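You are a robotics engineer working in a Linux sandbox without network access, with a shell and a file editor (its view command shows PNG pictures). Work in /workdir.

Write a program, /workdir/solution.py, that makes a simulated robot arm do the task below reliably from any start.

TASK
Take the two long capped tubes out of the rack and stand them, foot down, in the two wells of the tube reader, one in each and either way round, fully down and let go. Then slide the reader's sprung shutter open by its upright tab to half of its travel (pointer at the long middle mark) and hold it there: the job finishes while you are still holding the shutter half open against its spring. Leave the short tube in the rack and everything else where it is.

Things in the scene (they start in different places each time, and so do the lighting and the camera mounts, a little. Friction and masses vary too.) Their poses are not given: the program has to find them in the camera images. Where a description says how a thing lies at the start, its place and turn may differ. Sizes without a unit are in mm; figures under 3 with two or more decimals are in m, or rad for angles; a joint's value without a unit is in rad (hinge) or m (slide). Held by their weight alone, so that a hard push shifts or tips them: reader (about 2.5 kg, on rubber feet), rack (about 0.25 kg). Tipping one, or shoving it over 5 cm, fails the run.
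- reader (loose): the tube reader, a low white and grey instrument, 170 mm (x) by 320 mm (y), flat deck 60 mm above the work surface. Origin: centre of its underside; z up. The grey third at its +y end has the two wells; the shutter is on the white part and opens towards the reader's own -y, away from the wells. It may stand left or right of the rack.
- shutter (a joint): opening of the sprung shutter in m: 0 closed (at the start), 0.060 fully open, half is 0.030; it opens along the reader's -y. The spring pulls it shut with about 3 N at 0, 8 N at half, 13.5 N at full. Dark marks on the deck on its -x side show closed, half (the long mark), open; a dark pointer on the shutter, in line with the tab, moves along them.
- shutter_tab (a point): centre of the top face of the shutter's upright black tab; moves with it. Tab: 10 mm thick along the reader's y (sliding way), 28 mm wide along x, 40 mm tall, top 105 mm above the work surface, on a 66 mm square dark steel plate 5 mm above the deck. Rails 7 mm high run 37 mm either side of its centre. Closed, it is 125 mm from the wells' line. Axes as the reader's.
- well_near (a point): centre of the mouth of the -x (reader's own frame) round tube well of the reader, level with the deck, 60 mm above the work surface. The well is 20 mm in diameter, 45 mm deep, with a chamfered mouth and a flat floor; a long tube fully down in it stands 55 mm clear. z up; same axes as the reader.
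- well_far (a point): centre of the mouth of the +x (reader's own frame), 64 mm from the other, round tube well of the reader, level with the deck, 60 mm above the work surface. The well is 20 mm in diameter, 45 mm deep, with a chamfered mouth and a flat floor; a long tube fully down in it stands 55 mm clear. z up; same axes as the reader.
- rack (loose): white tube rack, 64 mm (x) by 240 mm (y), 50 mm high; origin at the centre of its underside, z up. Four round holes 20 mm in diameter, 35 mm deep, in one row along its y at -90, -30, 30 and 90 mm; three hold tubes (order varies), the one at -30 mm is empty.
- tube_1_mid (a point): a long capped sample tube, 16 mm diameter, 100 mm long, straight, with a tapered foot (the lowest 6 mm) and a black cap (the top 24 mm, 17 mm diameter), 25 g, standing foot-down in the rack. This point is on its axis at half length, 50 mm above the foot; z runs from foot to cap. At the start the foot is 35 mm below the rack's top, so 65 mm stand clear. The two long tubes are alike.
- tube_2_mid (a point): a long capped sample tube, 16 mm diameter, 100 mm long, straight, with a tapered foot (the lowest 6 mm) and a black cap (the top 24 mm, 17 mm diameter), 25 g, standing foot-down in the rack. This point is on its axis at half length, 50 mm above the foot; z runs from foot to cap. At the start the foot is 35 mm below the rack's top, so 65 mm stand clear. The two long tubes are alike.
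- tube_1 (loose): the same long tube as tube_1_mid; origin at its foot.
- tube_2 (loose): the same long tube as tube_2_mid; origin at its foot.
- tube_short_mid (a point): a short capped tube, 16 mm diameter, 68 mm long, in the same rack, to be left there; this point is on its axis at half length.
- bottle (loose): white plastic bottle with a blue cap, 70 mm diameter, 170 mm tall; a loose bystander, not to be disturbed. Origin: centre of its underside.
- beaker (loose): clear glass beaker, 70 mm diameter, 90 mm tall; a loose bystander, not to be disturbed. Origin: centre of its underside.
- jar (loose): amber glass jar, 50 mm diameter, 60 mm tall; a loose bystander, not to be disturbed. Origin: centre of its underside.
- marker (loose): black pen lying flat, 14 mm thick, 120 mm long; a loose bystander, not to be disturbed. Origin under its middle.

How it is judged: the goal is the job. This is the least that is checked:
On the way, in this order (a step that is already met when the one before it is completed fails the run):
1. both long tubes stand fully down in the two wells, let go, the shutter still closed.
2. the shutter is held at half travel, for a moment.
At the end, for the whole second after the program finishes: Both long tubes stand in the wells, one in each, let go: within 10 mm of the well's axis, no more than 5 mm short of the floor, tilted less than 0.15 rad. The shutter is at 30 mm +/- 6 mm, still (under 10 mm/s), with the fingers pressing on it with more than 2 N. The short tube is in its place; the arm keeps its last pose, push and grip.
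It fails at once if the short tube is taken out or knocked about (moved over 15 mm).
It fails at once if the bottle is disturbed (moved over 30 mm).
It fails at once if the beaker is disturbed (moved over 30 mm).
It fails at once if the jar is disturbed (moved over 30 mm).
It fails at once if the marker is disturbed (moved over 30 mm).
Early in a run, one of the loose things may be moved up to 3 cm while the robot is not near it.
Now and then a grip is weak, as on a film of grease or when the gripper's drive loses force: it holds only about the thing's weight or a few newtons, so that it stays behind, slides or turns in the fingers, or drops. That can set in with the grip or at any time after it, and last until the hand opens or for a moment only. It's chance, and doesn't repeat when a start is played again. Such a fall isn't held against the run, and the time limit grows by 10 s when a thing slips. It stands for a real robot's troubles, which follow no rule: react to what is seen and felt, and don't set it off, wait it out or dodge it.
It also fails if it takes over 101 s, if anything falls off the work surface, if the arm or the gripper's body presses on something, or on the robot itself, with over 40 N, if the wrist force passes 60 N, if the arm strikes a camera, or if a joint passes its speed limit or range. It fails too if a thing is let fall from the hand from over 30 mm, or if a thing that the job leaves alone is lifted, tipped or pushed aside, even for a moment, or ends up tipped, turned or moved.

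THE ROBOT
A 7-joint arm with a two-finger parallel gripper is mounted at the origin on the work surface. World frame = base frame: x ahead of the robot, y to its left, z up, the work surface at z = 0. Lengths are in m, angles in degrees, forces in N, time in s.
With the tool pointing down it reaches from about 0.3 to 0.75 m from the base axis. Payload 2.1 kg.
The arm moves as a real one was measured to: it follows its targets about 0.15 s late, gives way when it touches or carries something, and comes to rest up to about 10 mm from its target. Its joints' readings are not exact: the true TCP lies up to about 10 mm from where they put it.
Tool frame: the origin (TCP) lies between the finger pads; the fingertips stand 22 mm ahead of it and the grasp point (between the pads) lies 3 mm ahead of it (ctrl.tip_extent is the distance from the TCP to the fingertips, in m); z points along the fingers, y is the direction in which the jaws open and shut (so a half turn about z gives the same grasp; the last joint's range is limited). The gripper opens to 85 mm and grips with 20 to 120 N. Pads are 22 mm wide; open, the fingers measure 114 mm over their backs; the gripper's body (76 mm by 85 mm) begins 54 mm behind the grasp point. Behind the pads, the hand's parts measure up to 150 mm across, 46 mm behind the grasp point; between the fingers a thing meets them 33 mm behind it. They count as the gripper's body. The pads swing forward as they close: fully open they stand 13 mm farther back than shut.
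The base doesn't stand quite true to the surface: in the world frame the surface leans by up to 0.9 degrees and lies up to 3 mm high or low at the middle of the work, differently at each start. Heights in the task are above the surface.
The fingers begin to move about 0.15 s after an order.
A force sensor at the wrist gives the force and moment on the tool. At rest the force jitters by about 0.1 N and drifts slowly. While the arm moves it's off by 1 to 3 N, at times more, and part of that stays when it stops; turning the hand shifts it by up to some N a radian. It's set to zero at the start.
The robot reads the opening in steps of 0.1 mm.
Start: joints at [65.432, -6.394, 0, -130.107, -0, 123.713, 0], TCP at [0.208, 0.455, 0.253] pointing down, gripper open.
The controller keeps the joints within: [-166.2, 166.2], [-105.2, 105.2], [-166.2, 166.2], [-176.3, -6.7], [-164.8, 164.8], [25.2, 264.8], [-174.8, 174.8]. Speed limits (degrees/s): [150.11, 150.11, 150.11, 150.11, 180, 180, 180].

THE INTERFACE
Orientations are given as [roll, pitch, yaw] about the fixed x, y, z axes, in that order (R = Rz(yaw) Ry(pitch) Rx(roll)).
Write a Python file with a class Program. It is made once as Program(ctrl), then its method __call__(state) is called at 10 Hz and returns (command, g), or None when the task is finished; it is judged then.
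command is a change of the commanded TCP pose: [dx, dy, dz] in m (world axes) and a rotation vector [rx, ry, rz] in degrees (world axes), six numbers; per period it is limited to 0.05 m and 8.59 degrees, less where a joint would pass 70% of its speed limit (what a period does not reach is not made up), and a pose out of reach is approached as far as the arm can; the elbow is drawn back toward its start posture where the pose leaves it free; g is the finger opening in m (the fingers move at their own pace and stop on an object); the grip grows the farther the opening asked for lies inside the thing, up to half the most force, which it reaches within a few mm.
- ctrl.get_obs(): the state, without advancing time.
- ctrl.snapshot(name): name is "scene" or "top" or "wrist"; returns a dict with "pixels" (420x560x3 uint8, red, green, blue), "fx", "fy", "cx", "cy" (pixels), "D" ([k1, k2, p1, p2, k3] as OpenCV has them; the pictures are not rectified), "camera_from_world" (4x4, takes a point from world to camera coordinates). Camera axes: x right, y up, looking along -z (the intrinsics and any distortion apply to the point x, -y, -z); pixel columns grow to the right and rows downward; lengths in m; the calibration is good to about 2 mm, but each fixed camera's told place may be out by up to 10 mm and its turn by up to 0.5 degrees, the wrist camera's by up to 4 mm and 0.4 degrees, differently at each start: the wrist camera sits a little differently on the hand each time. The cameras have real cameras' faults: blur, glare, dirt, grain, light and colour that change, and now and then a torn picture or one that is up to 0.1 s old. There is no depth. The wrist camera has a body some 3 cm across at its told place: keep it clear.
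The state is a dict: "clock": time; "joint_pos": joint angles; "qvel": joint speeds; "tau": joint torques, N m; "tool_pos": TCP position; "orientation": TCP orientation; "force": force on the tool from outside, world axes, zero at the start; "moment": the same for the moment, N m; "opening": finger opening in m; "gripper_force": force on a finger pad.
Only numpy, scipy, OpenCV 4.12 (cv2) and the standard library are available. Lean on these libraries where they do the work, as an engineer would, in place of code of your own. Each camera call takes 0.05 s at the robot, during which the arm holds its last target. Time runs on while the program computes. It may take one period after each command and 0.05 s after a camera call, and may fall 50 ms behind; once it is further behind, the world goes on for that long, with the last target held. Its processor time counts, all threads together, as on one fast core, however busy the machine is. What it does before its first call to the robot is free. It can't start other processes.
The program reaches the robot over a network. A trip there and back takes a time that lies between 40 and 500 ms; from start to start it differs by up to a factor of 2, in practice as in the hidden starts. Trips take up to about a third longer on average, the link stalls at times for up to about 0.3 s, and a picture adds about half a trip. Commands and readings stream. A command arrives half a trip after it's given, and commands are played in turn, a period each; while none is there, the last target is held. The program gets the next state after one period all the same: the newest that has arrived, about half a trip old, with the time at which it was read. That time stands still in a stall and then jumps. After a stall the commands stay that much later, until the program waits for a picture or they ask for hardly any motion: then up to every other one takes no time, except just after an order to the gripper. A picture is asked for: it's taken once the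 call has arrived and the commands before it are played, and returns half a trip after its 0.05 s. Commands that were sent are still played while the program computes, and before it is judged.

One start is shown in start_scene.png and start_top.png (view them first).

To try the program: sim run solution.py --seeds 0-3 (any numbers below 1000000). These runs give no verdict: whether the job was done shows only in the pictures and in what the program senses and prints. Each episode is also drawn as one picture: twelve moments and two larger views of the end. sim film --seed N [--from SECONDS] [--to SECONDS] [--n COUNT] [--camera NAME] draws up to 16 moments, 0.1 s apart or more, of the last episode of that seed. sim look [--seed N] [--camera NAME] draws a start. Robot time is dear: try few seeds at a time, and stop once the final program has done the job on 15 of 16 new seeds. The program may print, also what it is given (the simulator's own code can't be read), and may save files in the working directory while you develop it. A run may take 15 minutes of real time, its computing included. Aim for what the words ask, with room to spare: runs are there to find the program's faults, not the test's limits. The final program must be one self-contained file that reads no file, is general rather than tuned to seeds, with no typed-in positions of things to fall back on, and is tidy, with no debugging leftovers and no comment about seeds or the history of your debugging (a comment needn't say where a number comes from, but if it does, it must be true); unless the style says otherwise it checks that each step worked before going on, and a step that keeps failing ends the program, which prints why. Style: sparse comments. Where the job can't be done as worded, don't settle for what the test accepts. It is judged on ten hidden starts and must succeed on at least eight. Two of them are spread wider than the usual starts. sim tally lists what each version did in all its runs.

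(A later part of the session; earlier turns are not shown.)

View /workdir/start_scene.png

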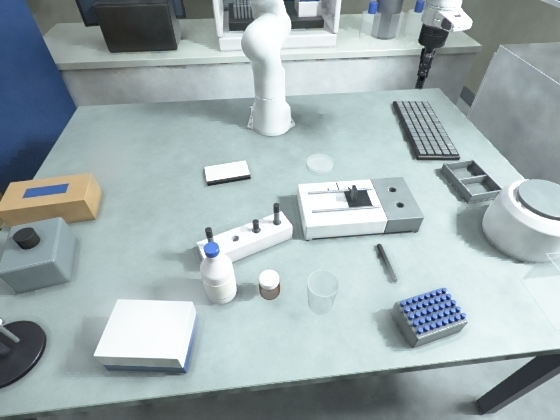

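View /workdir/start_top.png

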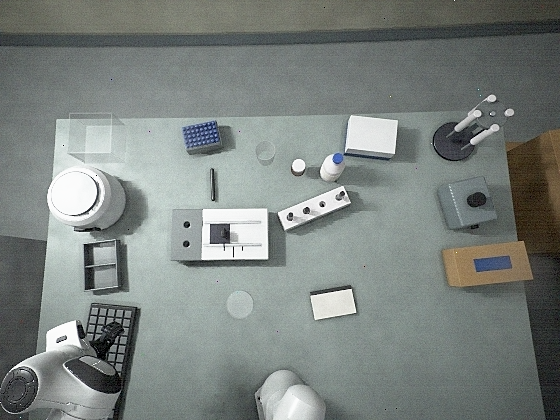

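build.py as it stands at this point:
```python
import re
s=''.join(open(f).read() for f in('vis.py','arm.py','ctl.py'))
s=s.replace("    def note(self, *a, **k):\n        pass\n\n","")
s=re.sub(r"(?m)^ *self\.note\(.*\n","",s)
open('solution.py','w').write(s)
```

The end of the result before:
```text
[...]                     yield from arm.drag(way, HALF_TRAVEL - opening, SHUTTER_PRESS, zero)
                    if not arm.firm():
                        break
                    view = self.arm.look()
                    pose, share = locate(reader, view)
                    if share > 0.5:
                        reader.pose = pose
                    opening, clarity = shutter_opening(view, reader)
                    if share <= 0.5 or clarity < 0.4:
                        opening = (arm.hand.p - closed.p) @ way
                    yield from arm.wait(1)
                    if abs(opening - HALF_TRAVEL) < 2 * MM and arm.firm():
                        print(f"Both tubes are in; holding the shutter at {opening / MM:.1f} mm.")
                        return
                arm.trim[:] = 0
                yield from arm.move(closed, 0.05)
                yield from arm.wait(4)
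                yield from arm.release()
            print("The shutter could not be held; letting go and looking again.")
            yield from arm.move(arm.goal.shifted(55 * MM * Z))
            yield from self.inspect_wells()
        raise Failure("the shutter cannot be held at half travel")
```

```bash
cd /workdir && python3 - <<'E' &&
s=open('build.py').read()
s=s.replace("open('solution.py'","s=s.replace('score, tube = fallen_tube(','return fallen_tube(').replace('        return score, tube\\n','')\nopen('solution.py'")
open('build.py','w').write(s)
E
python3 build.py && python3 -m pyflakes solution.py && grep -n -A2 "return fallen_tube" solution.py && sim run solution.py --seeds 100-103 2>&1 | cut -c1-200
```

```text
934:        return fallen_tube(view, centre, half, (self.rack, self.reader), yaws)
935-
936-    def find_fallen(self):
seed 100: ran (48.62 s, 0.12 s of it while the program computed)
  peaks (forces smoothed over 0.04 s; joint_speed as a share of its limit): {'wrist_N': 18.26, 'joint_speed': 0.46}
  printed:
    Both tubes are in; holding the shutter at 29.5 mm.
seed 101: ran (44.08 s, 0.13 s of it while the program computed)
  peaks (forces smoothed over 0.04 s; joint_speed as a share of its limit): {'wrist_N': 17.03, 'joint_speed': 0.3}
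  printed:
    Both tubes are in; holding the shutter at 29.0 mm.
seed 102: ran (45.62 s, 0.64 s of it while the program computed)
  peaks (forces smoothed over 0.04 s; joint_speed as a share of its limit): {'wrist_N': 17.9, 'joint_speed': 0.27}
  printed:
    Both tubes are in; holding the shutter at 29.8 mm.
seed 103: ran (45.78 s, 0.11 s of it while the program computed)
  peaks (forces smoothed over 0.04 s; joint_speed as a share of its limit): {'wrist_N': 18.06, 'joint_speed': 0.27}
  printed:
    Both tubes are in; holding the shutter at 29.2 mm.
seed 100 drawn, picture: /workdir/pics/film_36_100.png
seed 101 drawn, picture: /workdir/pics/film_36_101.png
seed 102 drawn, picture: /workdir/pics/film_36_102.png
seed 103 drawn, picture: /workdir/pics/film_36_103.png
4 run
```

```bash
cd /workdir && cat > ends.py <<'E'
import sys,glob,cv2,numpy as np
R=[]
for s in sys.argv[1:]:
    f=max(glob.glob(f'pics/film_*_{s}.png'),key=lambda f:int(f.split('_')[1])); m=cv2.imread(f)
    left=cv2.resize(np.vstack([m[:225,:300],m[450:675,900:]]),(300,450))
    r=np.hstack([cv2.resize(m[:225,:300],(600,450),interpolation=cv2.INTER_CUBIC),cv2.resize(m[450:675,900:],(600,450),interpolation=cv2.INTER_CUBIC),m[675:1125]])
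    cv2.putText(r,s,(10,440),0,1,(0,255,255),2); R.append(r)
cv2.imwrite('m.png',cv2.resize(np.vstack(R),None,fx=.82,fy=.82,interpolation=cv2.INTER_AREA))
E
python3 ends.py 100 101 102 103
```

View /workdir/m.png

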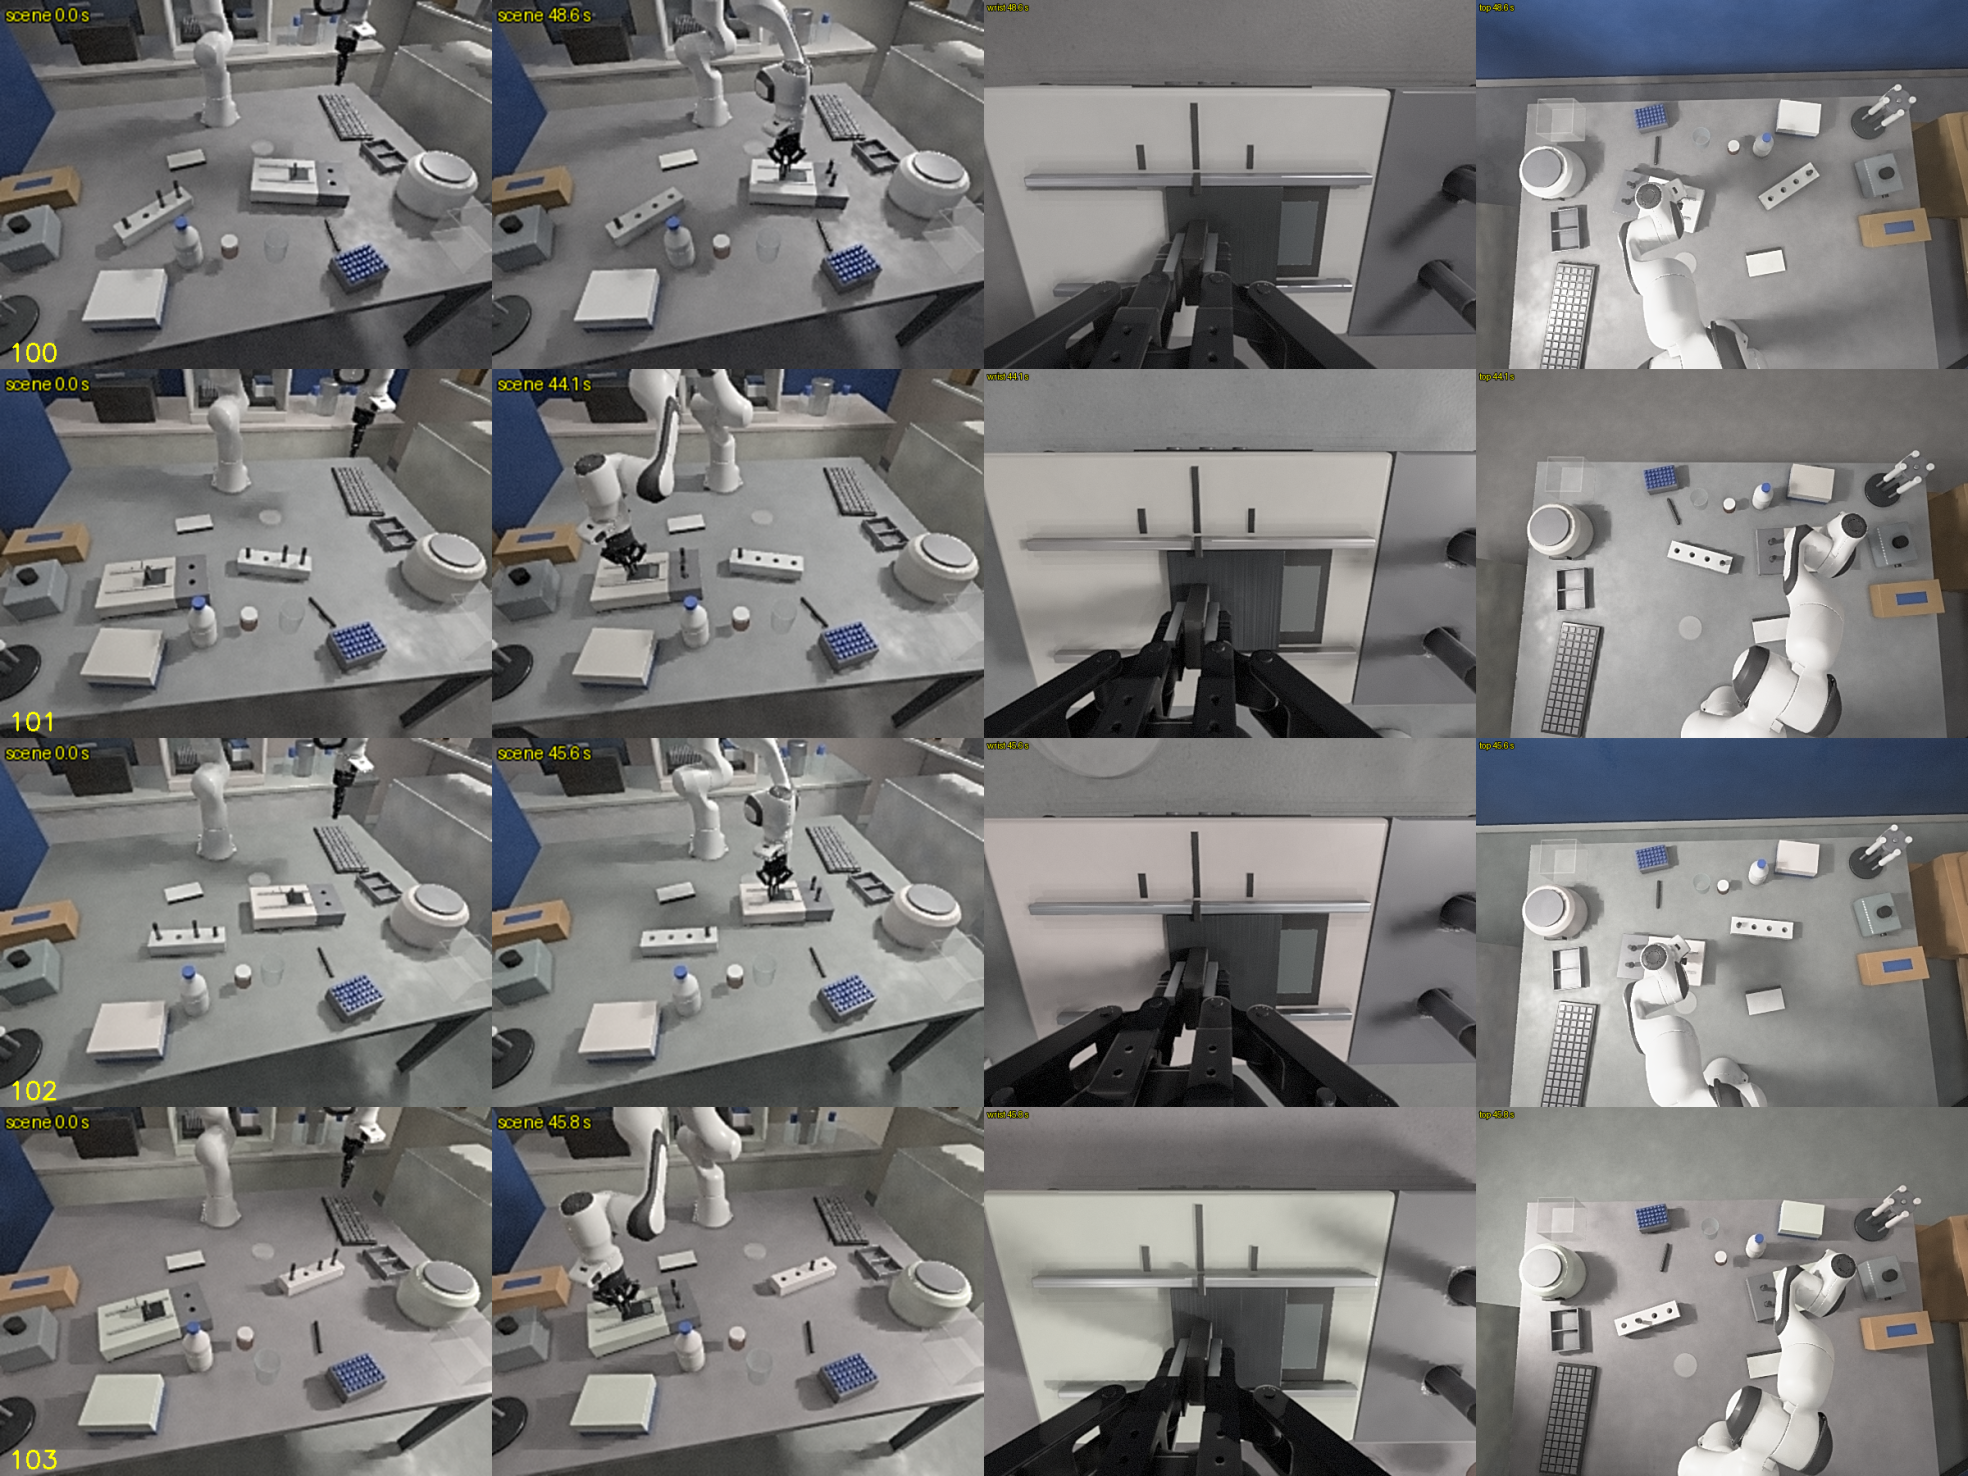

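View /workdir/pics/film_36_100.png

```bash
cd /workdir && sim run solution.py --seeds 104-107 2>&1 | cut -c1-200; python3 ends.py 104 105 106 107
```

View /workdir/m.png

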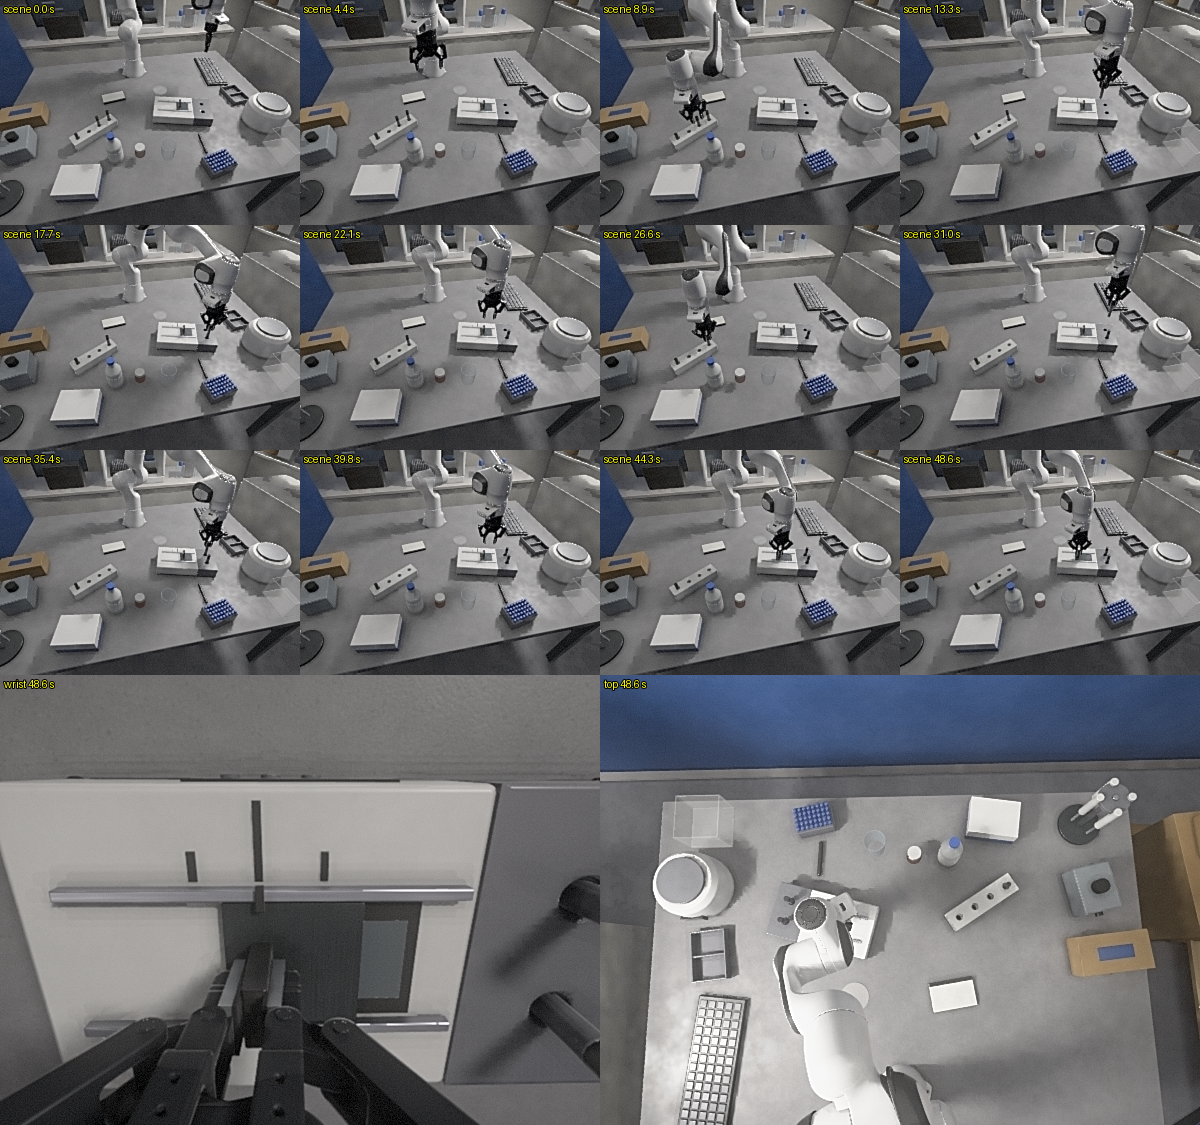

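```text
seed 104: ran (47.53 s, 0.38 s of it while the program computed)
  peaks (forces smoothed over 0.04 s; joint_speed as a share of its limit): {'wrist_N': 17.66, 'joint_speed': 0.27}
  printed:
    Both tubes are in; holding the shutter at 29.8 mm.
seed 105: ran (44.83 s, 1.39 s of it while the program computed)
  peaks (forces smoothed over 0.04 s; joint_speed as a share of its limit): {'wrist_N': 29.85, 'joint_speed': 0.34}
  printed:
    At 29 s the grip was weak; taking stock.
    Stopped: the dropped tube cannot be found
seed 106: ran (44.76 s, 0.15 s of it while the program computed)
  peaks (forces smoothed over 0.04 s; joint_speed as a share of its limit): {'wrist_N': 18.12, 'joint_speed': 0.28}
  printed:
    Both tubes are in; holding the shutter at 30.8 mm.
seed 107: ran (45.54 s, 0.41 s of it while the program computed)
  peaks (forces smoothed over 0.04 s; joint_speed as a share of its limit): {'wrist_N': 20.1, 'joint_speed': 0.27}
  printed:
    Both tubes are in; holding the shutter at 28.8 mm.
seed 104 drawn, picture: /workdir/pics/film_40_104.png
seed 105 drawn, picture: /workdir/pics/film_40_105.png
seed 106 drawn, picture: /workdir/pics/film_40_106.png
seed 107 drawn, picture: /workdir/pics/film_40_107.png
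4 run
```

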